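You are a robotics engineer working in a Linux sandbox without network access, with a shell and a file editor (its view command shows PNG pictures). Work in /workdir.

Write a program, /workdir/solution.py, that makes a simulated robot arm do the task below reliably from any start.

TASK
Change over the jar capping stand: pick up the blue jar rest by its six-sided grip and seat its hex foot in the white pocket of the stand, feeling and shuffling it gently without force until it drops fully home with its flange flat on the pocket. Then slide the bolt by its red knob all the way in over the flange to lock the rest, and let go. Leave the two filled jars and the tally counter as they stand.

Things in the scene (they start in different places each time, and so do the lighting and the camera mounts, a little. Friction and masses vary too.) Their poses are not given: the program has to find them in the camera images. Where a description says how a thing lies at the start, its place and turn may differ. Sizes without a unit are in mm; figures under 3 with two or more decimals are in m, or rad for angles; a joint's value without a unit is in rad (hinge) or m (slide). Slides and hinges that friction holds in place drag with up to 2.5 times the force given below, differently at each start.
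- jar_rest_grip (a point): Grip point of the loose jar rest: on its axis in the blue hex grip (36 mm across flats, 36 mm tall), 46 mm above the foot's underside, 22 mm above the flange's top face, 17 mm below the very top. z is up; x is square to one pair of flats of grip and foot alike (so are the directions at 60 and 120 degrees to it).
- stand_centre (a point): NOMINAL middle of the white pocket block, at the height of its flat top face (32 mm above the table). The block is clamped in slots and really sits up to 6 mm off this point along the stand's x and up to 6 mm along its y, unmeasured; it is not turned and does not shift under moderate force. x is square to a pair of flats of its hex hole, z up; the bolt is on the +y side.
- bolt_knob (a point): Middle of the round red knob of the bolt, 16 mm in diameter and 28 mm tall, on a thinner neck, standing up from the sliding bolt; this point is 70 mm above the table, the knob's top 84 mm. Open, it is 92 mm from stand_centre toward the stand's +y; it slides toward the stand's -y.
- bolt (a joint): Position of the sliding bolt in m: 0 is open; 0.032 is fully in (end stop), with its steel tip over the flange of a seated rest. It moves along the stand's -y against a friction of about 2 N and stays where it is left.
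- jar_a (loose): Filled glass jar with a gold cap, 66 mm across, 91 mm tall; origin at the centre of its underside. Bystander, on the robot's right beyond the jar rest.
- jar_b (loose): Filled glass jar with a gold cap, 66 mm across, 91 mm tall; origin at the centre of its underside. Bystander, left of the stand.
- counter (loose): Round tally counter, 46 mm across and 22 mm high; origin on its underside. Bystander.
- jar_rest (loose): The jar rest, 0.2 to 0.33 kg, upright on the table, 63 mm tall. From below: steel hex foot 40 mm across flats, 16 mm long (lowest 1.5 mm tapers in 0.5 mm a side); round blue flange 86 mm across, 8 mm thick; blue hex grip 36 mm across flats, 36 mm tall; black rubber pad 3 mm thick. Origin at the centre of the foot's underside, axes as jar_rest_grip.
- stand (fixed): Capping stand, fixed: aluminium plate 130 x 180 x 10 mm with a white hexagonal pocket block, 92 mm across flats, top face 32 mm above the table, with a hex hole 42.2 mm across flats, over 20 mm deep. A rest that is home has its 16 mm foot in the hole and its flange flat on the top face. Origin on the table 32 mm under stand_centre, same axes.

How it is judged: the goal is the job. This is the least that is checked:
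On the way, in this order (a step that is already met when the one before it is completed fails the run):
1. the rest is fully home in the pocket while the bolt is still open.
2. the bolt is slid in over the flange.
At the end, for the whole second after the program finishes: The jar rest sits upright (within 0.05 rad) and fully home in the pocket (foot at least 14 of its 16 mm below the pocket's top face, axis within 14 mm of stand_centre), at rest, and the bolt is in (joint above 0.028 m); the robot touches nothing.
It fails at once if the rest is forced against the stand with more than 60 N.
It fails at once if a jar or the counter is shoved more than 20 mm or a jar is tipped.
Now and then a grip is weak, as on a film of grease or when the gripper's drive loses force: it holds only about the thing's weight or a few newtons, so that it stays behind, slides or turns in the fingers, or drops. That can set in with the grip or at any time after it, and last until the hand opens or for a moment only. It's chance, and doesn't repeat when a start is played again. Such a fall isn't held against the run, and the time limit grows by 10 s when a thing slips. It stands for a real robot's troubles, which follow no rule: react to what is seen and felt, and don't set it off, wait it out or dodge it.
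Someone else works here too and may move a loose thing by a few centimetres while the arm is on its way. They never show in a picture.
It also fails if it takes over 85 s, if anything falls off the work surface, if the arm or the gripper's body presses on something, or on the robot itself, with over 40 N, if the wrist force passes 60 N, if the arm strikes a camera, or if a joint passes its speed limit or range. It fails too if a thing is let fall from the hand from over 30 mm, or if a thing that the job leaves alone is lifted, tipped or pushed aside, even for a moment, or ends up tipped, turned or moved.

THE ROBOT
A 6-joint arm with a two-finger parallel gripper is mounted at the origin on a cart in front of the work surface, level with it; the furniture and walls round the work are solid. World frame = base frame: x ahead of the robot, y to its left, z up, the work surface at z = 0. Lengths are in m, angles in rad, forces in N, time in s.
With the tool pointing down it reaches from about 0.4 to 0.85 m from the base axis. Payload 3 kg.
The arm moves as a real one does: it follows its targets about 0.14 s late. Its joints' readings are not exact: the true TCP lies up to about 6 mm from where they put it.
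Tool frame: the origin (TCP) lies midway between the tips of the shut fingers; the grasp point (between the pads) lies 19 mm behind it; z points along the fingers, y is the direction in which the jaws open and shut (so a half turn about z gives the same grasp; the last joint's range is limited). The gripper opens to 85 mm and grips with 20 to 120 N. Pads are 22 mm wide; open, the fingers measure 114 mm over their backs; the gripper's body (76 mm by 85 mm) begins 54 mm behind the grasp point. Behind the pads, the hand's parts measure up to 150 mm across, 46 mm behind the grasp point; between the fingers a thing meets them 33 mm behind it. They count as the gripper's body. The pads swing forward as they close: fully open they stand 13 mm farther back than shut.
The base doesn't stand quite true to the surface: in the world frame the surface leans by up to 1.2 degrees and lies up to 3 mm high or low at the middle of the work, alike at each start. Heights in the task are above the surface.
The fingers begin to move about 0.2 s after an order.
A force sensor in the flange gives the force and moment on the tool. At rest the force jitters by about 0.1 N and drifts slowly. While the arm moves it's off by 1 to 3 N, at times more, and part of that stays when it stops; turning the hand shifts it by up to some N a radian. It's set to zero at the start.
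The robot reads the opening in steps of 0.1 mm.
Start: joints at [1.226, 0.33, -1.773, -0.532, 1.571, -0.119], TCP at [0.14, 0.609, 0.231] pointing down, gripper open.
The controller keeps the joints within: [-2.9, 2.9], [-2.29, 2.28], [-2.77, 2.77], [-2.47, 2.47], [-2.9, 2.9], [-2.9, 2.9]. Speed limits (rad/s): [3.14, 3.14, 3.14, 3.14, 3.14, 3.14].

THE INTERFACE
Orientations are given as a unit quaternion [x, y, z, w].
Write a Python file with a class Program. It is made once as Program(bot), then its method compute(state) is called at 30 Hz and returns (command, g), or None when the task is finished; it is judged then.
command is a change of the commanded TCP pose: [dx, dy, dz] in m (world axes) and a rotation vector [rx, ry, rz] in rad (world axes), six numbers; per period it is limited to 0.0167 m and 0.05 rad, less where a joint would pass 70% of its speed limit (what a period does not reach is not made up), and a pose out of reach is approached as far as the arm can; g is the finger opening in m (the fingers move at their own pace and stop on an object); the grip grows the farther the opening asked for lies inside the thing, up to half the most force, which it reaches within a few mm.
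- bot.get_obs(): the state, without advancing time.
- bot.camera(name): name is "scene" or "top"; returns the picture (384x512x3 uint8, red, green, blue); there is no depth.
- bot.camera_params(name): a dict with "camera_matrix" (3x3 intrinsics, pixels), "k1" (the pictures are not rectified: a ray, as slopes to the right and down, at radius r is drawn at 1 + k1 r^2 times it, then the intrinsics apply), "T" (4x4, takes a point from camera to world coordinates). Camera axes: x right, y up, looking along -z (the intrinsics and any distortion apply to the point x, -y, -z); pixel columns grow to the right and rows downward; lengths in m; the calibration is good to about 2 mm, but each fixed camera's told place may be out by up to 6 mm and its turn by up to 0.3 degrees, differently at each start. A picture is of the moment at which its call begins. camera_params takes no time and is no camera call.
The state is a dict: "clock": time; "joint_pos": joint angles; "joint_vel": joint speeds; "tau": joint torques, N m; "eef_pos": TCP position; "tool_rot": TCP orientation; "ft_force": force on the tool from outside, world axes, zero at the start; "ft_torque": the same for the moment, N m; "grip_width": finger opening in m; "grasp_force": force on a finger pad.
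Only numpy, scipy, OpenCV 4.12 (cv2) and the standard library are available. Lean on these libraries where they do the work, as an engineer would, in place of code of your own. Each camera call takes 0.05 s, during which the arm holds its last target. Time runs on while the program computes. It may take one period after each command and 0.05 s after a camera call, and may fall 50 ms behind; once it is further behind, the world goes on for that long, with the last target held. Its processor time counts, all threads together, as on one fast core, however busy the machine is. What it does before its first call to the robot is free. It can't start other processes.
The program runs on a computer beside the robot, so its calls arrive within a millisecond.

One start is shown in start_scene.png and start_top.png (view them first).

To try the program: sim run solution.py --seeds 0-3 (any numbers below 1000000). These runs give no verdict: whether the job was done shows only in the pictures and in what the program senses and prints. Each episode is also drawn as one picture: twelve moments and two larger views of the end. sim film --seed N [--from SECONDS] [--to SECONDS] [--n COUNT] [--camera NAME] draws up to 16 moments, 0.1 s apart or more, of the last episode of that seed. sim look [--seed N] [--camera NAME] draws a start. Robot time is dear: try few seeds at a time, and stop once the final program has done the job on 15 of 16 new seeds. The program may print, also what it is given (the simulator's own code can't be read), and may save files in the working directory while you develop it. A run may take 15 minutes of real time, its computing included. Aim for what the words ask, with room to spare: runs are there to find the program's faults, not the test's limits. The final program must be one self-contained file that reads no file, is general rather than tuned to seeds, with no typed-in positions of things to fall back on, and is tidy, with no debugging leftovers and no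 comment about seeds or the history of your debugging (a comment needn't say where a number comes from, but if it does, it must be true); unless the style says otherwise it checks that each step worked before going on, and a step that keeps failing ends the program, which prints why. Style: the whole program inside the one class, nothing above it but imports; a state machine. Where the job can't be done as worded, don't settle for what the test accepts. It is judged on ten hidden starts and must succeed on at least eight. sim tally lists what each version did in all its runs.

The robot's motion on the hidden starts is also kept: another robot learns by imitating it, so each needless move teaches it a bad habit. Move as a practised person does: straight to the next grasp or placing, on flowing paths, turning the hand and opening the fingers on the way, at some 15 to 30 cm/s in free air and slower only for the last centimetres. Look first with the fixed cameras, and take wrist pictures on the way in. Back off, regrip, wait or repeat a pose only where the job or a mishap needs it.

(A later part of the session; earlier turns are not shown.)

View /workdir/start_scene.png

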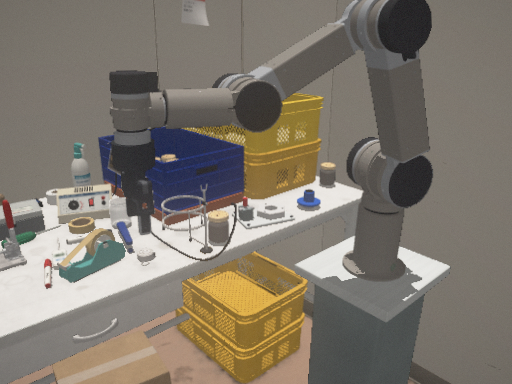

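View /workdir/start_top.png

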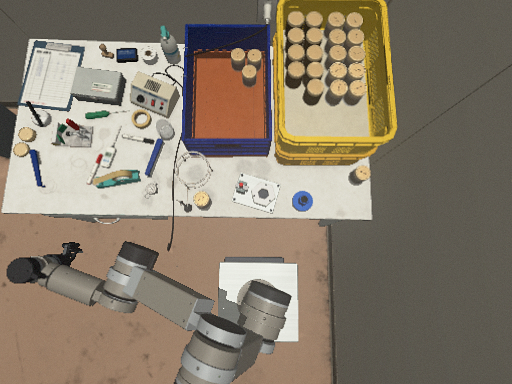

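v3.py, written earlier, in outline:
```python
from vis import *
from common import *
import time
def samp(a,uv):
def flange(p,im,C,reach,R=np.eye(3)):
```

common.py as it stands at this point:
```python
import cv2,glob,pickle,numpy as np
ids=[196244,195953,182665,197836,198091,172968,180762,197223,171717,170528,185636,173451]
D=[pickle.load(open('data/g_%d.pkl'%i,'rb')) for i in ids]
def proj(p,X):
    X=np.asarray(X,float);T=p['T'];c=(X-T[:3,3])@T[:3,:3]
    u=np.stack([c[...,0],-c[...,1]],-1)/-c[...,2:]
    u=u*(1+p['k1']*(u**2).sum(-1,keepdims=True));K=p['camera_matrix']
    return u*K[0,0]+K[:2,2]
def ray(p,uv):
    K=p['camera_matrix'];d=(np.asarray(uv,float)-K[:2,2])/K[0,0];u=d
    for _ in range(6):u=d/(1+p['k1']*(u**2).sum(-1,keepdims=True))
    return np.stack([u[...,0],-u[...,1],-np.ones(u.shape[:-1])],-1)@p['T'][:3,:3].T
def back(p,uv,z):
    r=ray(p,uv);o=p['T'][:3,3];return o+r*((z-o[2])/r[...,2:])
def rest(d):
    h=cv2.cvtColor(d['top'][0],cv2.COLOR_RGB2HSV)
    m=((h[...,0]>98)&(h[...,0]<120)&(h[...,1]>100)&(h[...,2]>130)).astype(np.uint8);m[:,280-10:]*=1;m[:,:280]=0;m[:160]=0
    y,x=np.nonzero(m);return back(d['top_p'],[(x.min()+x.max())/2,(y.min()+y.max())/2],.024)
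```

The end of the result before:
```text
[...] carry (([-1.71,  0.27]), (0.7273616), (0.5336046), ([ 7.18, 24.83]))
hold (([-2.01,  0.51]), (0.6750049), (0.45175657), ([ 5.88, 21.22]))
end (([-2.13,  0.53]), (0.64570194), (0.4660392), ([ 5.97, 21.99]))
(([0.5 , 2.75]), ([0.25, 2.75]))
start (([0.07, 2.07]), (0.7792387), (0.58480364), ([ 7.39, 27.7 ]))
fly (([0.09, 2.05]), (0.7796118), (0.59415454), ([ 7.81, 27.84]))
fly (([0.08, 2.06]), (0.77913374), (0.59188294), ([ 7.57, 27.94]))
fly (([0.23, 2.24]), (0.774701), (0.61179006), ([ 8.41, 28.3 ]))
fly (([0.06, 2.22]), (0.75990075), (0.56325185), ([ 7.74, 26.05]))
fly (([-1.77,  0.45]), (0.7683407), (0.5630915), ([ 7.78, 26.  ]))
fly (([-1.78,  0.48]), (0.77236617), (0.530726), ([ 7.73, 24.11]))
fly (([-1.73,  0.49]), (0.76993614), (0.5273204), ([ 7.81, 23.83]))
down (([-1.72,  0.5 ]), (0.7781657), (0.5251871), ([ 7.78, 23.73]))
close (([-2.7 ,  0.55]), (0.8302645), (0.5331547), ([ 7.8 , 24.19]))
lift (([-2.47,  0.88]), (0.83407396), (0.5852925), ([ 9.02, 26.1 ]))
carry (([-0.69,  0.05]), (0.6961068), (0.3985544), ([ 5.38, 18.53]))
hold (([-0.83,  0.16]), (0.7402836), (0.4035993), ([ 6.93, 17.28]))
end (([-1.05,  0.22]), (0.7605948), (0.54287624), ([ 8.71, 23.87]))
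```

```bash
cd /workdir; cat > v4.py <<'E'
from v3 import *
def flange2(p,im,C,reach,k,R=np.eye(3),D=1.2):
    a=np.linspace(0,2*np.pi,360,endpoint=False);ring=np.c_[.043*np.cos(a),.043*np.sin(a),0*a]
    pts=proj(p,C+np.r_[ring+[0,0,.016],ring+[0,0,.024]]@R.T);h=cv2.convexHull(pts.astype(np.float32))[:,0].astype(float);h=np.r_[h,h[:1]]
    L=np.r_[0,np.cumsum(np.linalg.norm(np.diff(h,axis=0),axis=1))];t=np.linspace(0,L[-1],60,endpoint=False)
    o=np.c_[np.interp(t,L,h[:,0]),np.interp(t,L,h[:,1])];T=np.roll(o,-1,0)-np.roll(o,1,0);n=np.c_[T[:,1],-T[:,0]];n/=np.linalg.norm(n,axis=1)[:,None]
    im=im.astype(np.float32);s=im[...,2]-im[...,0];b=np.clip((s-10)/40,0,1);q=k*im[...,2]-im[...,0]
    G=np.stack(np.meshgrid(np.arange(-reach[0],reach[0]+1),np.arange(-reach[1],reach[1]+1)),-1).reshape(-1,1,2)
    sc=(samp(b,o+G-1.3*n)-samp(b,o+G+1.3*n)).mean(1);d=G[sc.argmax(),0].astype(float)
    for _ in range(8):
        uv=o+d+np.array([-D,0,D])[:,None,None]*n
        bi,_,be=samp(s,uv);i,m,e=samp(q,uv)
        r=1.5*(m-(i+e)/2)/np.maximum(i-e,1);w=(bi>30)&(be<.5*bi)&(i-e>25);w=w/(1+(r/.35)**2)
        H=(n*w[:,None]).T@n;d+=np.linalg.solve(H+.5*np.eye(2),n.T@(w*r))
    return d
PP=[pickle.load(open('data/p_%s.pkl'%f,'rb')) for f in('196244','195953','182665')]
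for k in(1,.7,.5,.35,0):
  print('k',k)
  for d in PP:
    C=d['info']['C'];p=d['P']['scene']
    r=np.array([flange2(p,im,C if tag in('start','fly','down','close') else st['eef_pos']-[0,0,.041],(20,10),k) for n,tag,st,im in d['pics'] if n=='scene'])
    print(r[:,0]);print(r[:,1])
  print(np.array([flange2(d['top_p'],d['top'][0],rest_centre(d['top_p'],d['top'][0],rest(d)*[1,1,0]),(3,3),k) for d in D]).mean(0))
E
python3 v4.py
```

```text
k 1
[2.54 2.54 2.54 2.53 2.69 2.6  2.71 2.74 2.7  2.94 2.67 3.   2.56 2.38]
[0.82 0.81 0.81 0.81 1.45 1.38 1.07 0.99 1.07 1.07 1.08 0.77 0.9  0.55]
[-0.2  -0.17 -0.18 -0.19 -0.19 -0.21 -0.17 -0.19 -0.26 -0.81 -1.18 -1.69 -2.08 -2.13]
[-0.45 -0.47 -0.46 -0.45 -0.45 -0.34 -0.36 -0.31 -0.32  0.77  0.68  0.27  0.44  0.48]
[ 0.11  0.13  0.11  0.26  0.1  -1.74 -1.75 -1.71 -1.69 -2.64 -2.52 -0.67 -0.72 -1.04]
[ 2.09  2.06  2.07  2.24  2.23  0.43  0.45  0.46  0.47  0.53  0.9  -0.03  0.01  0.15]
[ 0.16 -0.13]
k 0.7
[2.5  2.49 2.49 2.49 2.64 2.58 2.59 2.69 2.59 2.87 2.76 3.02 2.67 2.62]
[1.09 1.06 1.06 1.05 1.48 1.44 1.28 1.14 1.23 1.17 1.15 0.91 1.03 0.72]
[-0.3  -0.29 -0.28 -0.29 -0.29 -0.31 -0.27 -0.28 -0.41 -1.02 -1.25 -1.58 -2.02 -2.12]
[-0.37 -0.4  -0.38 -0.36 -0.36 -0.32 -0.31 -0.3  -0.37  0.69  0.91  0.31  0.51  0.52]
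[ 0.11  0.13  0.12  0.21  0.12 -1.74 -1.74 -1.67 -1.66 -2.64 -2.48 -0.69 -0.76 -1.04]
[2.2  2.17 2.18 2.27 2.27 0.47 0.51 0.5  0.53 0.59 0.95 0.02 0.1  0.27]
[ 0.18 -0.15]
k 0.5
[2.51 2.5  2.5  2.5  2.6  2.56 2.59 2.69 2.56 2.85 2.82 2.96 2.71 2.69]
[1.26 1.25 1.24 1.22 1.48 1.46 1.37 1.29 1.33 1.22 1.19 0.91 1.1  0.86]
[-0.35 -0.35 -0.35 -0.35 -0.35 -0.36 -0.33 -0.34 -0.47 -1.09 -1.19 -1.49 -1.98 -2.1 ]
[-0.32 -0.36 -0.32 -0.33 -0.32 -0.3  -0.28 -0.28 -0.37  0.69  1.2   0.33  0.54  0.55]
[ 0.13  0.14  0.14  0.18  0.13 -1.74 -1.73 -1.65 -1.64 -2.62 -2.44 -0.71 -0.76 -1.01]
[2.28 2.25 2.26 2.29 2.31 0.52 0.56 0.53 0.57 0.63 0.99 0.05 0.15 0.34]
[ 0.14 -0.12]
k 0.35
[2.52 2.51 2.51 2.52 2.57 2.56 2.61 2.68 2.57 2.84 2.87 2.92 2.73 2.75]
[1.38 1.37 1.35 1.34 1.5  1.49 1.43 1.39 1.4  1.29 1.22 0.97 1.15 0.94]
[-0.39 -0.39 -0.39 -0.4  -0.39 -0.39 -0.36 -0.38 -0.53 -1.12 -1.11 -1.47 -1.95 -2.11]
[-0.28 -0.31 -0.29 -0.29 -0.28 -0.28 -0.26 -0.28 -0.38  0.71  1.4   0.33  0.57  0.56]
[ 0.14  0.15  0.14  0.17  0.15 -1.74 -1.71 -1.62 -1.61 -2.61 -2.42 -0.78 -0.85 -1.  ]
[2.34 2.33 2.32 2.31 2.35 0.56 0.6  0.57 0.62 0.66 1.02 0.1  0.25 0.4 ]
[ 0.11 -0.08]
k 0
[2.56 2.56 2.56 2.58 2.54 2.54 2.64 2.71 2.6  2.87 3.   2.9  2.74 2.82]
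[1.61 1.63 1.59 1.6  1.52 1.55 1.57 1.57 1.59 1.45 1.26 1.05 1.29 1.08]
[-0.44 -0.46 -0.45 -0.46 -0.44 -0.43 -0.42 -0.44 -0.59 -1.19 -0.96 -1.45 -1.91 -2.06]
[-0.16 -0.21 -0.18 -0.18 -0.17 -0.2  -0.19 -0.22 -0.36  0.79  1.64  0.36  0.6   0.46]
[ 0.16  0.17  0.16  0.12  0.18 -1.75 -1.62 -1.52 -1.54 -2.55 -1.91 -1.17 -1.09 -1.09]
[2.5  2.49 2.46 2.35 2.45 0.69 0.73 0.68 0.77 0.78 1.1  0.45 0.59 0.59]
[0.01 0.02]
```

```bash
cd /workdir; cat > solution.py <<'E'
import cv2
import numpy as np
from scipy.interpolate import BSpline
from scipy.optimize import least_squares
from scipy.spatial.transform import Rotation


class Program:
    """Seats the jar rest in the capping stand and locks it with the bolt.

    A state machine. Each state is a method run once a period; its begin_ method sets it up.

        survey > reach > grip > carry > lower > slide > sink > release
               > reach_knob > shoot > let_go > withdraw > finished

    The foot goes in as a person would put it in: leaning a little, one edge dips into the
    hole, slides to the far wall, and the rest is straightened as it sinks.
    After a mishap the states back_out, set_down and stand_clear lead back into that line.
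    Units are m, rad, N and s.
    """

    # The rest; heights from the underside of its foot
    FOOT = 0.016
    FLANGE_TOP = 0.024
    FLANGE_RADIUS = 0.043
    GRIP_TOP = 0.060
    GRIP_FLATS = 0.036
    REST_TOP = 0.063
    PAD_RADIUS = 0.0145

    # The stand; places from its nominal centre, heights from the table
    POCKET_TOP = 0.032
    HOLE_FLATS = 0.0422
    SCREWS = np.array([[0.055, 0.105], [0.055, -0.055], [-0.055, -0.055], [-0.055, 0.105]])
    SCREW_HEIGHT = 0.012
    KNOB_OPEN = 0.092
    KNOB_HEIGHT = 0.070
    KNOB_WIDTH = 0.016
    BOLT_TRAVEL = 0.032

    JAR_RADIUS = 0.033
    JAR_HEIGHT = 0.091

    # How the work is done
    PERIOD = 1 / 30
    HOLD_HEIGHT = 0.038       # fingertips above the foot's underside
    TRAVEL_HEIGHT = 0.28      # fingertips above the clutter on the bench
    NEAREST_REACH = 0.44
    CARRY_CLEARANCE = 0.022
    LEAN = np.radians(7.0)
    LEAD_IN = 0.007           # the leaning foot is lowered this far short of the hole
    WIDE = 0.080
    MAX_TRIES = 4
    TIME_LIMIT = 80.0

    UP = np.array([0.0, 0.0, 1.0])

    def __init__(self, bot):
        self.bot = bot
        self.cameras = {name: bot.camera_params(name) for name in ("top", "scene")}
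        obs = bot.get_obs()
        self.target = np.array(obs["eef_pos"], float)
        self.target_rot = Rotation.from_quat(obs["tool_rot"])
        self.sent, self.sent_rot = self.target.copy(), self.target_rot
        self.velocity = np.zeros(3)
        self.opening = self.WIDE
        self.forces = []
        self.zero = np.zeros(3)
        self.now = self.last_picture = obs["clock"]
        self.tries = {}
        self.enter("survey")

    def compute(self, state):
        self.sense(state)
        if self.now > self.TIME_LIMIT:
            self.give_up("out of time while in state " + self.state)
        if self.state != "finished":
            getattr(self, self.state)()
        if self.state == "finished":
            return None
        return self.command(), self.opening

    # ------------------------------------------------------------------ machinery

    def enter(self, state):
        self.state, self.since = state, self.now

    def elapsed(self):
        return self.now - self.since

    def give_up(self, why):
        print("Stopped: " + why)
        self.enter("finished")

    def may_retry(self, why):
        """Counts a mishap; ends the program when the same one keeps happening."""
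        self.tries[why] = self.tries.get(why, 0) + 1
        if self.tries[why] >= self.MAX_TRIES:
            self.give_up("%s, %d times" % (why, self.tries[why]))
            return False
        print("%.1f s: %s; trying again" % (self.now, why))
        return True

    def sense(self, obs):
        self.now = obs["clock"]
        self.tcp = np.array(obs["eef_pos"], float)
        self.tcp_rot = Rotation.from_quat(obs["tool_rot"])
        self.width = obs["grip_width"]
        self.squeeze = obs["grasp_force"]
        self.forces = self.forces[-7:] + [np.array(obs["ft_force"], float)]
        self.force = np.mean(self.forces[-2:], axis=0) - self.zero

    def tare(self):
        self.zero = np.median(self.forces, axis=0)
        self.force = np.mean(self.forces[-2:], axis=0) - self.zero

    def picture(self, camera):
        """Takes a picture; self.tcp is then the hand's place in it."""
        self.sense(self.bot.get_obs())
        image = self.bot.camera(camera).astype(np.float32)
        self.now = self.last_picture = self.bot.get_obs()["clock"]
        return image

    def command(self):
        """The step from the pose last sent toward the target, within the period's limits."""
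        step = self.limit(self.target - self.sent, 0.0165)
        turn = self.limit((self.target_rot * self.sent_rot.inv()).as_rotvec(), 0.049)
        self.sent = self.sent + step
        self.sent_rot = Rotation.from_rotvec(turn) * self.sent_rot
        return np.r_[step, turn]

    # ------------------------------------------------------------------ geometry

    @staticmethod
    def limit(vector, length):
        return vector * min(1.0, length / (np.linalg.norm(vector) + 1e-12))

    @staticmethod
    def heading(angle):
        return np.array([np.cos(angle), np.sin(angle), 0.0])

    @staticmethod
    def at_height(point, height):
        return np.array([point[0], point[1], height])

    @staticmethod
    def leaning(slope):
        """The rotation that tips the vertical over by the given slope in x and y."""
        return Rotation.from_rotvec(np.arctan([-slope[1], slope[0], 0.0]))

    @staticmethod
    def hand_down(jaw_angle):
        """The hand pointing down, its jaws closing along the given heading."""
        return Rotation.from_euler("xz", [np.pi, jaw_angle - np.pi / 2])

    @staticmethod
    def distance_to_segment(points, start, span):
        """Distances in the plane from points to the segment from start to start + span."""
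        offsets, span = points[..., :2] - start[:2], span[:2]
        along = np.clip(offsets @ span / (span @ span + 1e-12), 0, 1)
        return np.linalg.norm(offsets - along[..., None] * span, axis=-1)

    @staticmethod
    def hex_normals(yaw):
        angles = np.asarray(yaw)[..., None] + np.arange(6) * np.pi / 3
        return np.stack([np.cos(angles), np.sin(angles)], -2)

    # ------------------------------------------------------------------ motion

    def plan(self, points, rot, speed=0.3, creep=(0.0, 0.0), end_speed=0.0, turning=(0.0, 0.8)):
        """Plans a flowing path from the present target, guided by points and ending on the last.

        creep is (distance, speed) for the last stretch; the hand turns to rot between the two
        shares of the path given by turning.
        """
        start_speed = np.linalg.norm(self.velocity)
        lead = [self.target + 0.1 * self.velocity] if start_speed > 0.02 else []
        control = np.array([self.target, *lead, *points])
        degree = min(2, len(control) - 1)
        knots = np.r_[[0] * degree, np.linspace(0, 1, len(control) - degree + 1), [1] * degree]
        self.path = BSpline(knots, control, degree)(np.linspace(0, 1, 160))
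        steps = np.diff(self.path, axis=0)
        lengths = np.linalg.norm(steps, axis=1) + 1e-9
        run = np.r_[0, np.cumsum(lengths)]
        bend = np.linalg.norm(np.diff(steps / lengths[:, None], axis=0), axis=1) / lengths[1:]
        cap = np.r_[start_speed, np.minimum(speed, np.sqrt(0.6 / (bend + 1e-6))), end_speed]
        cap = np.where(run[-1] - run < creep[0], np.minimum(cap, creep[1]), cap)
        gap = run[:, None] - run[None, :]
        speeds = np.sqrt((cap ** 2 + 2 * np.where(gap > 0, 0.6, -0.45) * gap).min(axis=1))
        self.path_times = np.r_[0, np.cumsum(2 * lengths / (speeds[1:] + speeds[:-1] + 1e-9))]
        self.turn_from = self.target_rot
        self.turn = (rot * self.target_rot.inv()).as_rotvec()
        self.turn_times = np.interp(np.array(turning) * run[-1], run, self.path_times)
        stretch = max(1.0, np.linalg.norm(self.turn) / 0.9 / np.ptp(self.turn_times))
        self.path_times *= stretch
        self.turn_times *= stretch
        self.path_start = self.now

    def follow(self):
        """Advances along the planned path; true once its end is commanded."""
        time = self.now - self.path_start + self.PERIOD
        here, ahead = (np.array([np.interp(t, self.path_times, axis) for axis in self.path.T])
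                       for t in (time, time + self.PERIOD))
        self.target, self.velocity = here, (ahead - here) / self.PERIOD
        share = np.interp(time, self.turn_times, [0, 1])
        self.target_rot = Rotation.from_rotvec(share ** 2 * (3 - 2 * share) * self.turn) * self.turn_from
        return time >= self.path_times[-1]

    def arrived(self, within):
        late = self.now - self.path_start - self.path_times[-1]
        return self.follow() and (np.linalg.norm(self.tcp - self.target) < within or late > 0.6)

    def glide(self, velocity):
        self.velocity = velocity
        self.target = self.target + velocity * self.PERIOD

    def recoil(self):
        """Takes back the lead that the target has over the arm, to stop at once on a contact."""
        self.target = self.tcp - self.limit(self.target - self.tcp, 0.002)
        self.velocity = np.zeros(3)

    @staticmethod
    def press(speed, resistance, wanted):
        """A speed that dies away as the resistance reaches the wanted force, then reverses."""
        return speed * np.clip(1 - resistance / wanted, -1, 1)

    @staticmethod
    def give_way(force):
        """A speed that yields to a sideways force."""
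        return np.sign(force) * np.clip(np.abs(force) - 1.2, 0, 8) * 0.0013

    # ------------------------------------------------------------------ camera tools

    def project(self, camera, points):
        p = self.cameras[camera]
        local = (np.asarray(points) - p["T"][:3, 3]) @ p["T"][:3, :3]
        slopes = local[..., :2] * [1, -1] / -local[..., 2:]
        slopes = slopes * (1 + p["k1"] * (slopes ** 2).sum(-1, keepdims=True))
        return slopes * np.diag(p["camera_matrix"])[:2] + p["camera_matrix"][:2, 2]

    def unproject(self, camera, pixels, height):
        """Where the pixels' rays meet the level plane at the given height."""
        p = self.cameras[camera]
        pixels = np.asarray(pixels, float)
        slopes = cv2.undistortPoints(pixels.reshape(-1, 1, 2), p["camera_matrix"],
                                     np.array([p["k1"], 0, 0, 0])).reshape(pixels.shape)
        rays = np.concatenate([slopes * [1, -1], -np.ones_like(slopes[..., :1])], -1) @ p["T"][:3, :3].T
        return p["T"][:3, 3] + rays * (height - p["T"][2, 3]) / rays[..., 2:]

    def scene_jacobian(self, point):
        """Pixels of shift in the scene picture per metre that the point moves, 2 x 3."""
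        return (self.project("scene", point + 0.001 * np.eye(3)) - self.project("scene", point)).T / 0.001

    def top_patch(self, image, centre, radius):
        """The top picture round a point: offsets in the point's level plane, and colours."""
        pixels = self.grid(12, 12) + np.round(self.project("top", centre))
        offsets = (self.unproject("top", pixels, centre[2]) - centre)[:, :2]
        inside = np.linalg.norm(offsets, axis=1) < radius
        return offsets[inside], self.sample(image, pixels[inside]).astype(float)

    @staticmethod
    def grid(across, down, step=1.0):
        axes = (np.arange(-reach, reach + step / 2, step) for reach in (across, down))
        return np.stack(np.meshgrid(*axes), -1).reshape(-1, 2)

    @staticmethod
    def sample(image, pixels):
        table = pixels.astype(np.float32).reshape(-1, pixels.shape[-2], 2)
        return cv2.remap(image, table, None, cv2.INTER_LINEAR).reshape(pixels.shape[:-1] + image.shape[2:])

    @staticmethod
    def blobs(mask, smallest, largest):
        _, _, stats, centres = cv2.connectedComponentsWithStats(mask.astype(np.uint8))
        return [c for c, area in zip(centres[1:], stats[1:, 4]) if smallest <= area <= largest]

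    @staticmethod
    def redness(image):
        return image[..., 0] - np.maximum(image[..., 1], image[..., 2])

    @staticmethod
    def blueness(image):
        return image[..., 2] - image[..., 0]

    @staticmethod
    def dark_dots(grey):
        return np.maximum(cv2.GaussianBlur(grey, (0, 0), 1.6) - cv2.GaussianBlur(grey, (0, 0), 0.6), 1e-3)

    @staticmethod
    def coverage(distance):
        """How much of a top-camera pixel a shape covers, given the distance outside its edge."""
        return np.clip(0.5 - distance / 0.0055, 0, 1)

    @staticmethod
    def misfit(regions, colours):
        """What is left of the pixels' colours once each region has been given its best colour."""
        transposed = np.swapaxes(regions, -1, -2)
        gram = transposed @ regions + 1e-3 * np.eye(regions.shape[-1])
        return regions @ np.linalg.solve(gram, transposed @ colours) - colours

    # ------------------------------------------------------------------ finding things

    def screw_places(self, centre, yaw):
        """The plate's four screws, for one pose of the stand or for many."""
        cos, sin = np.cos(yaw)[..., None], np.sin(yaw)[..., None]
        x, y = self.SCREWS.T
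        return np.stack([centre[..., :1] + cos * x - sin * y, centre[..., 1:2] + sin * x + cos * y,
                         0 * cos * x + self.SCREW_HEIGHT], -1)

    def find_stand(self, top):
        """Finds a red knob beside a dark hole within four screws; the screws give the turn."""
        grey = top.mean(axis=2)
        dots = self.dark_dots(grey)
        holes = [self.unproject("top", c, self.POCKET_TOP)
                 for c in self.blobs(grey < 0.65 * np.percentile(grey, 90), 50, 130)]
        best_score, best = 20.0, None
        for blob in self.blobs(self.redness(top) > 70, 4, 40):
            knob = self.unproject("top", blob, self.KNOB_HEIGHT + 0.008)
            for hole in holes:
                span = (knob - hole)[:2]
                if abs(np.linalg.norm(span) - self.KNOB_OPEN) > 0.014:
                    continue
                shifts, turns = self.grid(0.006, 0.006, 0.0015), np.linspace(-0.14, 0.14, 15)
                yaws = np.repeat(np.arctan2(-span[0], span[1]) + turns, len(shifts))
                centres = (knob[:2] + np.tile(shifts, (len(turns), 1))
                           + self.KNOB_OPEN * np.c_[np.sin(yaws), -np.cos(yaws)])
                pixels = self.project("top", self.screw_places(centres, yaws))
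                scores = np.sqrt(self.sample(dots, pixels)).sum(axis=1)
                if scores.max() > best_score:
                    best_score, best = scores.max(), (pixels[scores.argmax()], hole)
        if best is None:
            return False
        pixels, hole = best
        around = self.grid(1, 1)
        for _ in range(3):
            weights = self.sample(dots, pixels[:, None] + around)
            pixels = pixels + weights @ around / weights.sum(axis=1, keepdims=True)
        screws = self.unproject("top", pixels, self.SCREW_HEIGHT)
        model = self.screw_places(np.zeros(2), 0.0)
        turn = Rotation.align_vectors(screws - screws.mean(axis=0), model - model.mean(axis=0))[0]
        self.stand_yaw = turn.as_rotvec()[2]
        self.stand_centre = screws.mean(axis=0) - turn.apply(model.mean(axis=0))
        self.bolt_way = self.heading(self.stand_yaw - np.pi / 2)
        self.knob = self.at_height(self.stand_centre - self.KNOB_OPEN * self.bolt_way, self.KNOB_HEIGHT)
        self.hole = self.fit_hole(top, hole)
        return True

    def fit_hole(self, top, guess):
        offsets, colours = self.top_patch(top, guess, 0.031)
        normals = self.hex_normals(self.stand_yaw)

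        def residuals(shift):
            dark = self.coverage(((offsets - shift) @ normals).max(axis=1) - self.HOLE_FLATS / 2)
            return self.misfit(np.c_[dark, 1 - dark], colours.mean(axis=1))

        return guess + np.r_[least_squares(residuals, [0, 0], x_scale=0.001, loss="soft_l1", f_scale=8).x, 0]

    def match_cameras(self, scene):
        """The pixel shift between where the scene camera sees the stand and where it should."""
        grey = scene.mean(axis=2)
        shifts = self.grid(8, 8, 0.25)[:, None]
        rim = np.array([self.heading(a) for a in np.linspace(0, 2 * np.pi, 36, endpoint=False)])
        rim /= (rim[:, :2] @ self.hex_normals(self.stand_yaw)).max(axis=1, keepdims=True)
        inner, outer = (self.sample(grey, self.project("scene", self.hole + radius * rim) + shifts)
                        for radius in (0.016, 0.028))
        screws = self.project("scene", self.screw_places(self.stand_centre, self.stand_yaw))
        scores = (100 * ((outer - inner) / (outer + inner + 1)).mean(axis=1)
                  + np.sqrt(self.sample(self.dark_dots(grey), screws + shifts)).sum(axis=1))
        weights = np.exp(2 * (scores - scores.max()))
        return weights @ shifts[:, 0] / weights.sum()

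    def flange_shift(self, camera, image, foot, lean, expected, reach):
        """How many pixels the flange's outline lies off that of a rest with its foot at foot.

        Looks within reach pixels of the expected shift; None if too little of it shows.
        """
        angles = np.linspace(0, 2 * np.pi, 120, endpoint=False)
        ring = self.FLANGE_RADIUS * np.c_[np.cos(angles), np.sin(angles), 0 * angles]
        rims = foot + lean.apply(np.r_[ring + self.FOOT * self.UP, ring + self.FLANGE_TOP * self.UP])
        hull = cv2.convexHull(self.project(camera, rims).astype(np.float32))[:, 0]
        hull = np.r_[hull, hull[:1]]
        run = np.r_[0, np.cumsum(np.linalg.norm(np.diff(hull, axis=0), axis=1))]
        stations = np.linspace(0, run[-1], 60, endpoint=False)
        outline = np.stack([np.interp(stations, run, axis) for axis in hull.T], 1)
        normals = (np.roll(outline, -1, 0) - np.roll(outline, 1, 0))[:, ::-1] * [1, -1]
        normals /= np.linalg.norm(normals, axis=1, keepdims=True)

        blue = self.blueness(image)
        mask = np.clip((blue - 10) / 40, 0, 1)
        shifts = expected + self.grid(*reach)[:, None]
        scores = (self.sample(mask, outline + shifts - 1.3 * normals)
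                  - self.sample(mask, outline + shifts + 1.3 * normals)).mean(axis=1)
        shift = shifts[scores.argmax(), 0]

        # This mix of the channels is much the same on lit and on shaded blue.
        tone = 0.3 * image[..., 2] - image[..., 0]
        for _ in range(8):
            across = outline + shift + np.array([-1.2, 0, 1.2])[:, None, None] * normals
            blue_in, _, blue_out = self.sample(blue, across)
            inner, edge, outer = self.sample(tone, across)
            errors = 1.5 * (edge - (inner + outer) / 2) / np.maximum(inner - outer, 1)
            usable = (blue_in > 30) & (blue_out < 0.5 * blue_in) & (inner - outer > 25)
            weights = usable / (1 + (errors / 0.35) ** 2)
            support = (normals * weights[:, None]).T @ normals
            shift = shift + np.linalg.solve(support + 0.5 * np.eye(2), normals.T @ (weights * errors))
        return shift if scores.max() > 0.4 and np.linalg.eigvalsh(support)[0] > 2.0 else None

    def flange_pixel(self, top):
        """The middle of the blue flange in the top picture, or None."""
        camera = self.cameras["top"]
        radius = self.FLANGE_RADIUS * camera["camera_matrix"][0, 0] / np.linalg.norm(camera["T"][:3, 3] - self.hole)
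        rings = np.linalg.norm(self.grid(15, 15), axis=1).reshape(31, 31) - radius
        inner, outer = np.abs(rings + 2) < 1, np.abs(rings - 2) < 1
        scores = cv2.filter2D(np.clip((self.blueness(top) - 10) / 40, 0, 1), -1,
                              inner / inner.sum() - outer / outer.sum())
        _, score, _, pixel = cv2.minMaxLoc(scores)
        if score < 0.7:
            return None
        middle = self.unproject("top", pixel, self.FLANGE_TOP)
        shift = self.flange_shift("top", top, self.at_height(middle, 0), Rotation.identity(), 0, (2, 2))
        return None if shift is None else pixel + shift

    def grip_pose(self, top, middle):
        """Fits a drawing of the hex grip, its pad and its shadow to the top picture.

        middle is the centre of the flange's top face. Gives the flats' yaw and the axis's slope.
        """
        offsets, colours = self.top_patch(top, middle, 0.037)
        sight = self.cameras["top"]["T"][:3, 3] - middle
        parallax = -sight[:2] / sight[2]
        tall, taller = self.GRIP_TOP - self.FLANGE_TOP, self.REST_TOP - self.FLANGE_TOP
        black = colours[:, 2] - colours[:, 0] < 15
        if black.sum() < 12:
            return None
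        rise = np.median(offsets[black], axis=0) / taller

        def swept_hex(points, sweep, normals):
            way = sweep / (np.linalg.norm(sweep) + 1e-9)
            ends = (points @ normals - np.maximum(sweep @ normals, 0)[..., None, :]).max(axis=-1)
            half_width = np.abs(way @ normals).max(axis=-1)[..., None] * self.GRIP_FLATS / np.sqrt(3)
            return self.coverage(np.maximum(ends - self.GRIP_FLATS / 2,
                                            np.abs(points @ [-way[1], way[0]]) - half_width))

        def residuals(yaw, shadow, rise, shift):
            points, normals = offsets - shift, self.hex_normals(yaw)
            pad = self.coverage(self.distance_to_segment(points, tall * rise, (taller - tall) * rise)
                                - self.PAD_RADIUS)
            face = self.coverage(((points - tall * rise) @ normals).max(axis=-1) - self.GRIP_FLATS / 2)
            body = swept_hex(points, tall * rise, normals)
            sides = np.maximum(body - face, 0)
            shade = np.maximum(swept_hex(points, shadow, normals) - body, 0)
            across = points @ [-rise[1], rise[0]] / 0.005
            regions = np.broadcast_arrays(pad, sides, sides * across, shade, 1.0)
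            return self.misfit(np.stack(regions, -1), colours[:, 1:])

        yaws = np.radians(np.arange(0, 60, 5))
        shadows = [length * self.heading(a)[:2] for length in (0.006, 0.014, 0.026, 0.045)
                   for a in np.radians(np.arange(0, 360, 30))]
        costs = np.array([(residuals(yaws, shadow, rise, 0) ** 2).sum(axis=(1, 2)) for shadow in shadows])
        i, j = np.unravel_index(costs.argmin(), costs.shape)
        fit = least_squares(lambda x: residuals(x[0], x[1:3], x[3:5], x[5:]).ravel(),
                            np.r_[yaws[j], shadows[i], rise, 0, 0], max_nfev=12,
                            x_scale=[0.05, 0.002, 0.002, 0.02, 0.02, 0.001, 0.001]).x
        return fit[0], fit[3:5] - parallax

    def find_rest(self, top, scene):
        """Finds the rest's foot, yaw and lean; it may stand on the table or on the stand."""
        pixel = self.flange_pixel(top)
        if pixel is None:
            return False
        middle = self.unproject("top", pixel, self.FLANGE_TOP)
        pose = self.grip_pose(top, middle)
        if pose is None:
            return False
        self.rest_yaw, slope = pose
        raised = self.over_stand(middle, 0.03)
        self.rest_lean = self.leaning(slope if raised and np.linalg.norm(slope) > 0.08 else (0, 0))
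        stem = self.rest_lean.apply(self.FLANGE_TOP * self.UP)
        shift = self.flange_shift("scene", scene, middle - stem, self.rest_lean, self.scene_shift,
                                  (5, 14 if raised else 4))
        self.rest_shift = shift
        if raised:
            height = self.FLANGE_TOP + self.POCKET_TOP / 2
            if shift is not None:
                climb = (self.unproject("top", pixel, self.FLANGE_TOP + 0.01) - middle) / 0.01
                height = self.FLANGE_TOP + (shift - self.scene_shift)[1] / (self.scene_jacobian(middle) @ climb)[1]
            middle = self.unproject("top", pixel, max(height, self.FLANGE_TOP))
            self.rest_shift = self.flange_shift("scene", scene, middle - stem, self.rest_lean,
                                                self.scene_shift, (3, 3))
        self.rest = middle - stem
        self.rest_doubt = 0.0018
        return True

    def find_obstacles(self, top):
        """The jars' gold caps, and the outline on the table of the tall yellow crates."""
        gold = (top[..., 1] - top[..., 2] > 35) & (top[..., 0] > top[..., 1] - 8)
        pale = (gold & (top[..., 2] > 0.5 * top[..., 0]) & (top[..., 0] > 170)).astype(np.uint8)
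        pale = cv2.morphologyEx(pale, cv2.MORPH_CLOSE, np.ones((3, 3)))
        pale = cv2.morphologyEx(pale, cv2.MORPH_OPEN, cv2.getStructuringElement(cv2.MORPH_ELLIPSE, (9, 9)))
        self.jars = np.array([self.unproject("top", c, self.JAR_HEIGHT)
                              for c in self.blobs(pale, 90, 400)]).reshape(-1, 3)
        yellow = (gold & (cv2.dilate(pale, np.ones((7, 7))) == 0)).astype(np.uint8)
        outlines = cv2.findContours(yellow, cv2.RETR_EXTERNAL, cv2.CHAIN_APPROX_NONE)[0]
        self.crates = np.concatenate([np.empty((0, 3))] + [self.unproject("top", c[:, 0], 0.0)
                                                           for c in outlines if cv2.contourArea(c) > 1500])

    def knob_place(self, scene):
        """How far in the scene camera sees the knob along the bolt's way, or None."""
        travels = np.arange(-0.006, self.BOLT_TRAVEL + 0.0065, 0.0005)
        side = np.cross(self.UP, self.knob - self.cameras["scene"]["T"][:3, 3])
        face = self.grid(0.007, 0.010, 0.002) @ np.array([side / np.linalg.norm(side), self.UP])
        pixels = self.project("scene", self.knob + travels[:, None, None] * self.bolt_way + face)
        red = np.clip((self.redness(scene) - 0.35 * scene[..., 0]) / 20, 0, 1)
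        scores = self.sample(red, pixels + self.scene_shift).mean(axis=1)
        return travels[scores > 0.9 * scores.max()].mean() if scores.max() > 0.2 else None

    def over_stand(self, point, margin):
        local = Rotation.from_euler("z", -self.stand_yaw).apply(point - self.stand_centre)[:2]
        reach = self.SCREWS.max(axis=0) - self.SCREWS.mean(axis=0) + 0.01 + margin
        return bool(np.all(np.abs(local - self.SCREWS.mean(axis=0)) < reach))

    def seen_home(self):
        """Whether the scene camera sees the flange down on the pocket."""
        shift = self.flange_shift("scene", self.picture("scene"), self.hole - self.FOOT * self.UP,
                                  Rotation.identity(), self.scene_shift, (4, 7))
        return shift is not None and np.abs(shift - self.scene_shift).max() < 1.3

    # ------------------------------------------------------------------ states: picking up

    def survey(self):
        top, scene = self.picture("top"), self.picture("scene")
        if not self.find_stand(top):
            self.may_retry("the stand is not to be seen")
            return
        self.scene_shift = self.match_cameras(scene)
        if not self.find_rest(top, scene):
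            self.may_retry("the rest is not to be seen")
            return
        self.find_obstacles(top)
        self.parking = self.rest.copy()
        self.slide_angle = self.stand_yaw + 2 * np.pi / 3
        self.slide_way = self.heading(self.slide_angle)
        self.now = self.bot.get_obs()["clock"]
        self.begin_reach()

    def best_jaw_angle(self):
        """Of the grip's three pairs of flats, one with room for the hand and little turning."""
        def cost(angle):
            way = self.heading(angle)
            room = min(self.distance_to_segment(self.crates, self.rest - 0.056 * way, 0.112 * way)
                       .min(initial=1) - 0.027,
                       self.distance_to_segment(self.jars, self.rest - 0.048 * way, 0.096 * way)
                       .min(initial=1) - 0.016 - self.JAR_RADIUS)
            return abs(angle - self.slide_angle) + 150 * max(0.0, 0.022 - room)

        nearest = self.slide_angle + (self.rest_yaw - self.slide_angle + np.pi / 6) % (np.pi / 3) - np.pi / 6
        return min(nearest + np.array([-1, 0, 1]) * np.pi / 3, key=cost)

    def begin_reach(self):
        axis = self.rest_lean.apply(self.UP)
        goal = self.rest + self.HOLD_HEIGHT * axis
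        distance = np.linalg.norm((goal - self.target)[:2])
        points = []
        if distance > 0.5:
            for share in (0.2, 1 - 0.27 / distance):
                point = (self.target + share * (goal - self.target))[:2]
                points.append(self.at_height(point * max(1, self.NEAREST_REACH / np.linalg.norm(point)),
                                             self.TRAVEL_HEIGHT))
        headroom = np.clip(self.target[2] - goal[2] - 0.03, 0.04, 0.13)
        points += [goal + headroom * axis, goal + 0.4 * headroom * axis, goal]
        self.watched = self.rest_shift is not None
        self.plan(points, self.rest_lean * self.hand_down(self.best_jaw_angle()),
                  creep=(0.02, 0.05) if self.watched else (0.028, 0.02), turning=(0, 0.8 if distance > 0.2 else 0.5))
        self.opening = self.WIDE
        self.enter("reach")

    def reach(self):
        """Flies to the rest, watching it on the way in, in case it is moved."""
        above = self.tcp[2] - self.rest[2] - self.REST_TOP
        near = np.linalg.norm(self.tcp - self.rest) < 0.2
        if near and above > 0.015 and self.now - self.last_picture > 0.2 and self.rest_moved():
            self.begin_reach()
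        if above > 0.015:
            self.tare()
        elif self.force[2] > 6:
            self.recoil()
            if self.may_retry("a finger landed on something"):
                self.begin_stand_clear()
            return
        if self.arrived(0.005):
            self.opening = self.GRIP_FLATS - 0.012
            self.enter("grip")

    def rest_moved(self):
        """Looks at the rest from the side and, if it has moved, notes its new place."""
        known = self.rest_shift is not None
        expected = self.rest_shift if known else self.scene_shift
        shift = self.flange_shift("scene", self.picture("scene"), self.rest, self.rest_lean, expected, (18, 8))
        if shift is None:
            changed, self.rest_shift = self.watched, None
            return changed
        self.rest_shift = expected
        move = np.linalg.solve(self.scene_jacobian(self.rest + self.FLANGE_TOP * self.UP)[:, :2], shift - expected)
        if np.linalg.norm(move) < (0.005 if known else 0.012):
            return False
        self.rest = self.rest + np.r_[move, 0]
        self.rest_doubt = 0.003 if known else 0.008
        return True

    def grip(self):
        """Closes on the hex; the opening tells whether the pads lie on its flats."""
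        if self.elapsed() < 0.45 or (self.squeeze < 45 and self.elapsed() < 1.0):
            return
        if not self.GRIP_FLATS - 0.004 < self.width < self.GRIP_FLATS:
            if self.may_retry("the fingers did not close on the flats"):
                self.begin_stand_clear()
            return
        # The jaws centre the rest between them; along the pads it stays where it stood.
        self.hold = self.tcp_rot.inv().apply(self.rest - self.tcp) * [1, 0, 1]
        self.hold_spread = self.tcp_rot.as_matrix() @ np.diag([self.rest_doubt, 0.007, 0.0012])
        self.correction = np.zeros(3)
        self.lead_in = self.LEAD_IN
        self.begin_carry(lifting=True)

    def holding(self):
        return self.width > self.GRIP_FLATS - 0.005

    def foot(self):
        """Where the held rest's foot is, as the cameras see it."""
        return self.tcp + self.tcp_rot.apply(self.hold) + self.correction

    def dropped(self):
        """Starts the recovery if the rest has left the fingers."""
        if self.holding():
            return False
        self.rest = self.at_height(self.foot(), 0.0)
        if self.may_retry("the rest slipped out of the fingers"):
            self.begin_stand_clear()
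        return True

    # ------------------------------------------------------------------ states: seating

    def seating_rot(self, lean):
        return self.leaning(np.tan(lean) * self.slide_way) * self.hand_down(self.slide_angle)

    def lead_in_place(self, height):
        """The fingertips' place with the leaning foot short of the hole and height above it."""
        foot = self.hole - self.lead_in * self.slide_way + height * self.UP
        return foot - self.correction - self.seating_rot(self.LEAN).apply(self.hold)

    def begin_carry(self, lifting):
        goal = self.lead_in_place(self.CARRY_CLEARANCE)
        span = goal - self.target
        in_way = self.distance_to_segment(self.jars, self.target, span) < self.JAR_RADIUS + self.FLANGE_RADIUS + 0.02
        height = goal[2] + 0.008 + (self.JAR_HEIGHT - self.POCKET_TOP if in_way.any() else 0)
        points = [self.at_height(self.target, height)] if lifting else []
        if in_way.any():
            points += [self.at_height(self.target + share * span, height) for share in (0.1, 0.7)]
        points += [self.at_height(goal - self.limit(span, 0.03), goal[2] + 0.008), goal]
        self.plan(points, self.seating_rot(self.LEAN), speed=0.25, end_speed=0.03, turning=(0.15, 0.95))
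        self.enter("carry")

    def carry(self):
        if not self.dropped() and self.follow():
            self.begin_lower()

    def sight_foot(self):
        """Corrects the foot's place from the scene picture, in which the hole's place is known."""
        image = self.picture("scene")
        foot = self.foot() - self.correction
        lean = self.tcp_rot * Rotation.from_euler("x", np.pi)
        shift = self.flange_shift("scene", image, foot, lean, self.scene_shift, (7, 8))
        if shift is None:
            return False
        jacobian = self.scene_jacobian(foot + self.FLANGE_TOP * self.UP)
        surprise = shift - self.scene_shift
        prior = self.hold_spread @ self.hold_spread.T + 0.002 ** 2 * np.outer(self.slide_way, self.slide_way)
        noise = np.diag([0.25, 0.3]) ** 2
        if surprise @ np.linalg.solve(jacobian @ prior @ jacobian.T + noise, surprise) > 12:
            prior[2, 2] = 0.01 ** 2     # it has slid in the fingers
        self.correction = prior @ jacobian.T @ np.linalg.solve(jacobian @ prior @ jacobian.T + noise, surprise)
        return True

    def begin_lower(self):
        self.sight_foot()
        self.tare()
        goal = self.lead_in_place(0.003)
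        self.plan([self.at_height(goal, (goal[2] + self.target[2]) / 2), goal], self.seating_rot(self.LEAN),
                  speed=0.045, creep=(0.005, 0.015), end_speed=0.006)
        self.enter("lower")

    def lower(self):
        """Lowers the leaning foot until it touches the hole's rim."""
        if self.dropped():
            return
        height = self.foot()[2] - self.POCKET_TOP
        if self.force[2] > 2.5 or height < -0.004:
            self.touch = self.foot()
            self.touch[2] = max(self.touch[2], self.POCKET_TOP - 0.001)
            self.enter("slide")
        elif self.now - self.path_start < self.path_times[-1]:
            self.follow()
        else:
            self.glide(-0.006 * self.UP)
        if height > 0.004 and abs(self.force[2]) < 2:
            self.tare()

    def slide(self):
        """Slides the dipped edge to the far wall, yielding sideways, until the foot drops in."""
        if self.dropped():
            return
        moved = self.foot() - self.touch
        sideways = np.cross(self.UP, self.slide_way)
        self.glide(self.press(0.009, -self.force @ self.slide_way, 6.0) * self.slide_way
                   - self.press(0.005, self.force[2], 6.0) * self.UP
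                   + self.give_way(self.force @ sideways) * sideways)
        if moved[2] < -0.0035:
            self.lean = self.LEAN
            self.progress = (self.now, moved[2])
            self.enter("sink")
        elif moved @ self.slide_way > self.lead_in + 0.010 or self.elapsed() > 5:
            self.begin_back_out("the foot did not find the hole")

    def sink(self):
        """Lets the foot down the hole, straightening it, until the flange lies on the pocket."""
        if self.dropped():
            return
        depth = self.touch[2] - self.foot()[2]
        wanted = self.LEAN * np.clip((0.012 - depth) / 0.008, 0, 1)
        self.lean = np.clip(wanted, self.lean - 0.13 * self.PERIOD, self.lean)
        foot = self.target + self.target_rot.apply(self.hold)
        self.target_rot = self.seating_rot(self.lean)
        self.target = foot - self.target_rot.apply(self.hold)
        speed = 0.010 if depth < self.FOOT - 0.004 else 0.006
        self.glide(np.r_[self.give_way(self.force[:2]), -self.press(speed, self.force[2], 8.0)])
        if depth > self.progress[1] + 0.0005:
            self.progress = (self.now, depth)
        stalled = self.now - self.progress[0]
        if self.lean == 0 and depth > self.FOOT - 0.002 and self.force[2] > 5 and stalled > 0.15:
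            if self.seen_home():
                self.begin_release()
            else:
                self.begin_back_out("the flange is not down on the pocket")
        elif stalled > 1.5 or depth > self.FOOT + 0.005:
            self.begin_back_out("the foot did not go home")

    def begin_release(self):
        self.arm_offset = self.at_height(self.tcp + self.tcp_rot.apply(self.hold) - self.hole, 0.0)
        self.arm_offset[2] = self.tcp[2] + self.tcp_rot.apply(self.hold)[2] - (self.POCKET_TOP - self.FOOT)
        self.velocity = np.zeros(3)
        self.opening = self.GRIP_FLATS + 0.014
        self.enter("release")

    def release(self):
        if self.width > self.GRIP_FLATS + 0.004:
            self.begin_reach_knob()
        elif self.elapsed() > 2:
            self.give_up("the fingers do not open")

    # ------------------------------------------------------------------ states: locking

    def begin_reach_knob(self):
        goal = self.knob + self.arm_offset + 0.002 * self.bolt_way - 0.005 * self.UP
        height = goal[2] + 0.05
        self.plan([self.at_height(self.target, height), self.at_height(goal, height), goal],
                  self.hand_down(self.stand_yaw + np.pi / 2), speed=0.2, creep=(0.015, 0.05), turning=(0.25, 0.8))
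        self.enter("reach_knob")

    def reach_knob(self):
        if np.linalg.norm((self.tcp - self.path[-1])[:2]) > 0.02:
            self.tare()
        elif self.force[2] > 7:
            self.recoil()
            self.give_up("a finger landed on the knob")
            return
        if self.arrived(0.005):
            self.tare()
            self.opening = self.KNOB_WIDTH - 0.002
            self.enter("shoot")

    def shoot(self):
        """Closes on the knob and slides it in until the end stop is felt."""
        travel = (self.tcp - self.knob - self.arm_offset) @ self.bolt_way
        resistance = -self.force @ self.bolt_way
        sideways = np.cross(self.UP, self.bolt_way)
        speed = np.interp(travel, [0.012, 0.022], [0.035, 0.012]) * np.clip((self.elapsed() - 0.15) / 0.2, 0, 1)
        self.glide(speed * np.clip((13 - resistance) / 5, -1, 1) * self.bolt_way
                   + self.give_way(self.force @ sideways) * sideways)
        if (resistance > 11 and self.elapsed() > 0.8) or travel > self.BOLT_TRAVEL + 0.012 or self.elapsed() > 5:
            self.recoil()
            self.opening = self.KNOB_WIDTH + 0.010
            self.enter("let_go")

    def let_go(self):
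        if self.width > self.KNOB_WIDTH + 0.005:
            self.plan([self.target + 0.07 * self.UP], self.target_rot, speed=0.2)
            self.enter("withdraw")
        elif self.elapsed() > 2:
            self.give_up("the fingers do not open")

    def withdraw(self):
        if not self.arrived(0.005):
            return
        travel = self.knob_place(self.picture("scene"))
        print("Done", travel, self.seen_home())
        self.enter("finished")

    # ------------------------------------------------------------------ states: recovering

    def begin_back_out(self, why):
        if self.may_retry(why):
            self.velocity = np.zeros(3)
            self.plan([self.at_height(self.target, self.lead_in_place(0.014)[2])], self.target_rot, speed=0.05)
            self.enter("back_out")

    def back_out(self):
        if not self.dropped() and self.arrived(0.003):
            self.begin_lower()

    def begin_stand_clear(self):
        """Opens the hand and takes it out of the top camera's view of the rest."""
        self.opening = self.WIDE
        side = 1 if self.rest[1] < self.hole[1] - 0.12 else -1
        goal = np.array([self.NEAREST_REACH, self.rest[1] + side * 0.24, 0.17])
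        self.velocity = np.zeros(3)
        self.plan([self.at_height(self.target, goal[2]), goal], self.hand_down(np.pi / 2), turning=(0.3, 1))
        self.path_start += 0.4
        self.enter("stand_clear")

    def stand_clear(self):
        if not self.arrived(0.01):
            return
        top, scene = self.picture("top"), self.picture("scene")
        if self.find_rest(top, scene):
            self.now = self.bot.get_obs()["clock"]
            self.begin_reach()
        else:
            self.may_retry("the rest is not to be seen")
E
cat > off.py <<'E'
from common import *
import time,importlib,solution
np.set_printoptions(precision=1,suppress=True,linewidth=200)
class Bot:
    def __init__(s,d):s.d=d
    def get_obs(s):return s.d['st']
    def camera_params(s,n):return s.d[n+'_p']
    def camera(s,n):return s.d[n][0]
for d in D:
    P=solution.Program(Bot(d));t=time.time();P.compute(d['st']);t=time.time()-t
    top=d['top'][0].astype(np.float32);sl=P.grip_pose(top,P.rest+[0,0,.024])[1]
    J=P.jars[P.jars[:,0]<.56];J=J[np.abs(J[:,1])<.5]
    print('%.2f'%t,P.state,'%.1f'%np.degrees(P.stand_yaw),P.hole*1e3,P.rest*1e3,'yaw %.1f'%(np.degrees(P.rest_yaw)%60),np.degrees(sl),P.scene_shift,P.rest_shift,'jaw %.0f'%np.degrees(P.best_jaw_angle()),len(J),np.linalg.norm((J-P.rest)[:,:2],axis=1).min().round(3),np.linalg.norm((P.crates-P.rest)[:,:2],axis=1).min().round(3),P.knob_place(d['scene'][0].astype(np.float32)).round(4),'T %.1f'%P.path_times[-1],P.path[(P.path[:,1]>.2)&(P.path[:,1]<.42),2].min().round(3),np.hypot(*P.path[:,:2].T).min().round(3))
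E
python3 off.py
```

```text
0.11 reach -19.4 [448.9  17.8  32. ] [ 486.  -222.9    0. ] yaw 35.3 [2.1 0.7] [2.9 1.4] [2.4 1.5] jaw 95 2 0.164 0.085 0.0015 T 4.5 0.27 0.398
0.10 reach 18.0 [446.5  30.   32. ] [ 448.5 -148.9    0. ] yaw 49.3 [-0.1  1.4] [-0.1 -0.1] [-0.4 -0.3] jaw 109 3 0.234 0.114 0.004 T 4.2 0.273 0.417
0.09 reach -16.4 [468.1  46.7  32. ] [ 451.8 -307.     0. ] yaw 9.6 [ 0.9 -1.3] [0.3 2.8] [-0.1  2.5] jaw 70 2 0.112 0.124 -0.001 T 4.7 0.268 0.366
0.09 reach 3.4 [427.   26.7  32. ] [ 474.9 -191.2    0. ] yaw 22.2 [ 0.6 -0.6] [-2.2 -0.9] [-1.7 -1.1] jaw 142 2 0.229 0.093 -0.001 T 4.4 0.271 0.407
0.08 reach -17.1 [443.2 -52.1  32. ] [ 373.5 -290.5    0. ] yaw 23.0 [1.6 0.6] [-1.7 -1.1] [-1.7 -1.8] jaw 83 2 0.155 0.186 0.0015 T 4.7 0.268 0.366
0.08 reach -8.7 [449.4  17.7  32. ] [ 394.3 -375.2    0. ] yaw 1.4 [0.  2.7] [-2.2 -0.8] [-2.3 -1.9] jaw 121 2 0.101 0.174 0.0008 T 4.9 0.265 0.331
0.09 reach -4.9 [434.2  53.5  32. ] [ 410.6 -227.1    0. ] yaw 28.4 [ 1.6 -0. ] [-2.  -1.3] [-1.9 -1.4] jaw 88 2 0.198 0.159 0.0003 T 4.5 0.27 0.394
0.09 reach -10.9 [436.1 -29.3  32. ] [ 476.5 -229.2    0. ] yaw 47.3 [1.9 1.3] [1.4 1.5] [1.5 1.2] jaw 107 2 0.19 0.095 -0.0002 T 4.5 0.27 0.395
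0.08 reach 11.4 [439.   -6.4  32. ] [ 479.3 -388.7    0. ] yaw 42.8 [0.6 0.8] [-1.2 -2.2] None jaw 103 2 0.126 0.091 -0.0005 T 6.1 0.265 0.339
0.08 reach 10.9 [490.   31.8  32. ] [ 465.5 -203.4    0. ] yaw 39.8 [0.6 0.5] [2.  1.1] [1.7 0.9] jaw 160 2 0.218 0.108 -0.0002 T 4.4 0.27 0.403
0.08 reach -14.5 [442.9 -39.2  32. ] [ 468.1 -305.2    0. ] yaw 24.8 [-1.   2.4] [ 0.5 -0.5] [ 0.6 -0.6] jaw 85 2 0.11 0.1 0.0023 T 4.7 0.268 0.368
0.09 reach -18.9 [435.3  24.4  32. ] [ 479.9 -132.3    0. ] yaw 50.6 [ 1.5 -0.5] [-1.6 -0.3] [-1.3 -0.3] jaw 111 2 0.271 0.077 -0.001 T 4.2 0.273 0.421
```

```bash
cd /workdir; sed -i 's/for share in (0.2, 1 - 0.27 \/ distance):/for share in np.linspace(0.2, 1 - 0.27 \/ distance, 3):/' solution.py
cat > dbg.txt <<'E'

import pickle
Base=Program
class Program(Base):
    def __init__(s,bot):
        s.log=[];s.pics=[];s.ev=[];s.key=int(bot.camera_params('top')['T'][0,3]*1e6);super().__init__(bot)
    def enter(s,n):
        s.ev.append('%s %.1f'%(n,s.now));super().enter(n)
        if n=='release':
            print('seat err (slide,side,z)',np.round([(s.foot()-s.hole)@s.slide_way*1e3,(s.foot()-s.hole)@np.cross(s.UP,s.slide_way)*1e3,s.foot()[2]*1e3-16],1),'corr',np.round(s.correction*1e3,1),'touch z %.1f'%(s.touch[2]*1e3-32),'w %.1f'%(s.width*1e3))
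        if n=='let_go': print('bolt travel %.1f'%((s.tcp-s.knob-s.arm_offset)@s.bolt_way*1e3),'w %.1f sq %.0f'%(s.width*1e3,s.squeeze))
    def picture(s,n):
        st=s.bot.get_obs();im=super().picture(n);s.pics.append((n,s.state,st,im.astype(np.uint8)));return im
    def compute(s,st):
        tag=s.state;r=super().compute(st)
        s.log.append(dict(st,tag=tag,cmd=s.sent.copy(),f=s.force.copy(),foot=s.foot()-s.hole if hasattr(s,'hold') else np.zeros(3),way=getattr(s,'slide_way',s.UP)))
        if r is None:
            pk={}
            for l in s.log:
                if l['tag'] not in('survey','reach','carry'):pk[l['tag']]=max(pk.get(l['tag'],0),round(float(np.linalg.norm(l['f']))))
            print(s.key,' '.join(s.ev));print(pk)
            pickle.dump(dict(log=s.log,pics=s.pics,P=s.cameras,info={k:v for k,v in vars(s).items() if isinstance(v,(np.ndarray,float))}),open('/workdir/data/r_%d.pkl'%s.key,'wb'))
        return r
E
cat > pl.py <<'E'
import pickle,sys,numpy as np
np.set_printoptions(precision=1,suppress=True,linewidth=200,floatmode='fixed')
d=pickle.load(open('data/r_%s.pkl'%sys.argv[1],'rb'));k=int(sys.argv[2]);tags=sys.argv[3:]
from scipy.spatial.transform import Rotation as R
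for l in d['log'][::k]:
    w=l['way'];M=np.array([w,np.cross([0,0,1],w),[0,0,1]])
    if not tags or l['tag'] in tags:print('%.2f %-7s'%(l['clock'],l['tag']),l['eef_pos']*1e3,'foot',M@l['foot']*1e3,'lead',M@(l['cmd']-l['eef_pos'])*1e3,'F',M@l['f'],'tilt %.1f'%np.degrees(np.arccos(-R.from_quat(l['tool_rot']).as_matrix()[2,2])),'%.1f %.1f'%(l['grip_width']*1e3,l['grasp_force']))
E
cat solution.py dbg.txt > dev.py; sim run dev.py --seeds 0-3
```

```text
seed 0: ran (19.14 s, 0.09 s of it while the program computed)
  peaks (forces smoothed over 0.04 s; joint_speed as a share of its limit): {'wrist_N': 28.32, 'joint_speed': 0.5}
  printed:
    seat err (slide,side,z) [-0.2  2.6  0.1] corr [-0.3 -0.7 -0.3] touch z 0.3 w 34.6
    bolt travel 32.5 w 14.6 sq 32
    Done 0.02950000000000003 True
    196244 survey 0.0 reach 0.2 grip 4.7 carry 5.3 lower 6.9 slide 8.3 sink 11.4 release 12.9 reach_knob 13.2 shoot 14.7 let_go 16.7 withdraw 17.0 finished 17.8
    {'grip': 8, 'lower': 3, 'slide': 13, 'sink': 29, 'release': 26, 'reach_knob': 22, 'shoot': 29, 'let_go': 30, 'withdraw': 2}
seed 1: ran (18.88 s, 0.1 s of it while the program computed)
  peaks (forces smoothed over 0.04 s; joint_speed as a share of its limit): {'wrist_N': 30.23, 'joint_speed': 0.52}
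  printed:
    seat err (slide,side,z) [-1.5 -1.1 -0.8] corr [-2.1  6.4 -0.3] touch z -0.8 w 34.7
    bolt travel 33.0 w 14.7 sq 35
    Done 0.02950000000000004 True
    195953 survey 0.0 reach 0.2 grip 4.5 carry 5.0 lower 6.4 slide 8.1 sink 10.8 release 12.6 reach_knob 12.8 shoot 14.4 let_go 16.4 withdraw 16.6 finished 17.6
    {'grip': 11, 'lower': 5, 'slide': 19, 'sink': 31, 'release': 30, 'reach_knob': 27, 'shoot': 29, 'let_go': 31, 'withdraw': 2}
seed 2: ran (19.95 s, 0.08 s of it while the program computed)
  peaks (forces smoothed over 0.04 s; joint_speed as a share of its limit): {'wrist_N': 29.22, 'joint_speed': 0.5}; upsets: ['jar_rest was moved 19 mm at 3.8 s']
  printed:
    seat err (slide,side,z) [-1.2 -1.1  0.1] corr [ 1.  -0.8  0.4] touch z -0.2 w 34.5
    bolt travel 34.7 w 14.6 sq 32
    Done 0.02950000000000003 True
    182665 survey 0.0 reach 0.2 reach 4.0 grip 5.2 carry 5.7 lower 8.4 slide 9.9 sink 11.5 release 13.5 reach_knob 13.8 shoot 15.3 let_go 17.5 withdraw 17.8 finished 18.6
    {'grip': 3, 'lower': 3, 'slide': 14, 'sink': 15, 'release': 13, 'reach_knob': 10, 'shoot': 27, 'let_go': 31, 'withdraw': 2}
seed 3: ran (19.82 s, 0.08 s of it while the program computed)
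  peaks (forces smoothed over 0.04 s; joint_speed as a share of its limit): {'wrist_N': 35.54, 'joint_speed': 0.52}; upsets: ['jar_rest was moved 25 mm at 3.0 s']
  printed:
    seat err (slide,side,z) [0.3 1.8 0.8] corr [ 3.7 -3.2  0.3] touch z 0.7 w 34.6
    bolt travel 29.9 w 14.6 sq 35
    Done 0.03000000000000003 True
    197836 survey 0.0 reach 0.2 reach 3.4 grip 4.8 carry 5.3 lower 6.8 slide 8.2 sink 11.4 release 13.8 reach_knob 14.1 shoot 15.6 let_go 17.4 withdraw 17.6 finished 18.5
    {'grip': 8, 'lower': 4, 'slide': 15, 'sink': 26, 'release': 26, 'reach_knob': 24, 'shoot': 35, 'let_go': 37, 'withdraw': 2}
seed 0 drawn, picture: /workdir/pics/film_21_0.png
seed 1 drawn, picture: /workdir/pics/film_21_1.png
seed 2 drawn, picture: /workdir/pics/film_21_2.png
seed 3 drawn, picture: /workdir/pics/film_21_3.png
4 run
```

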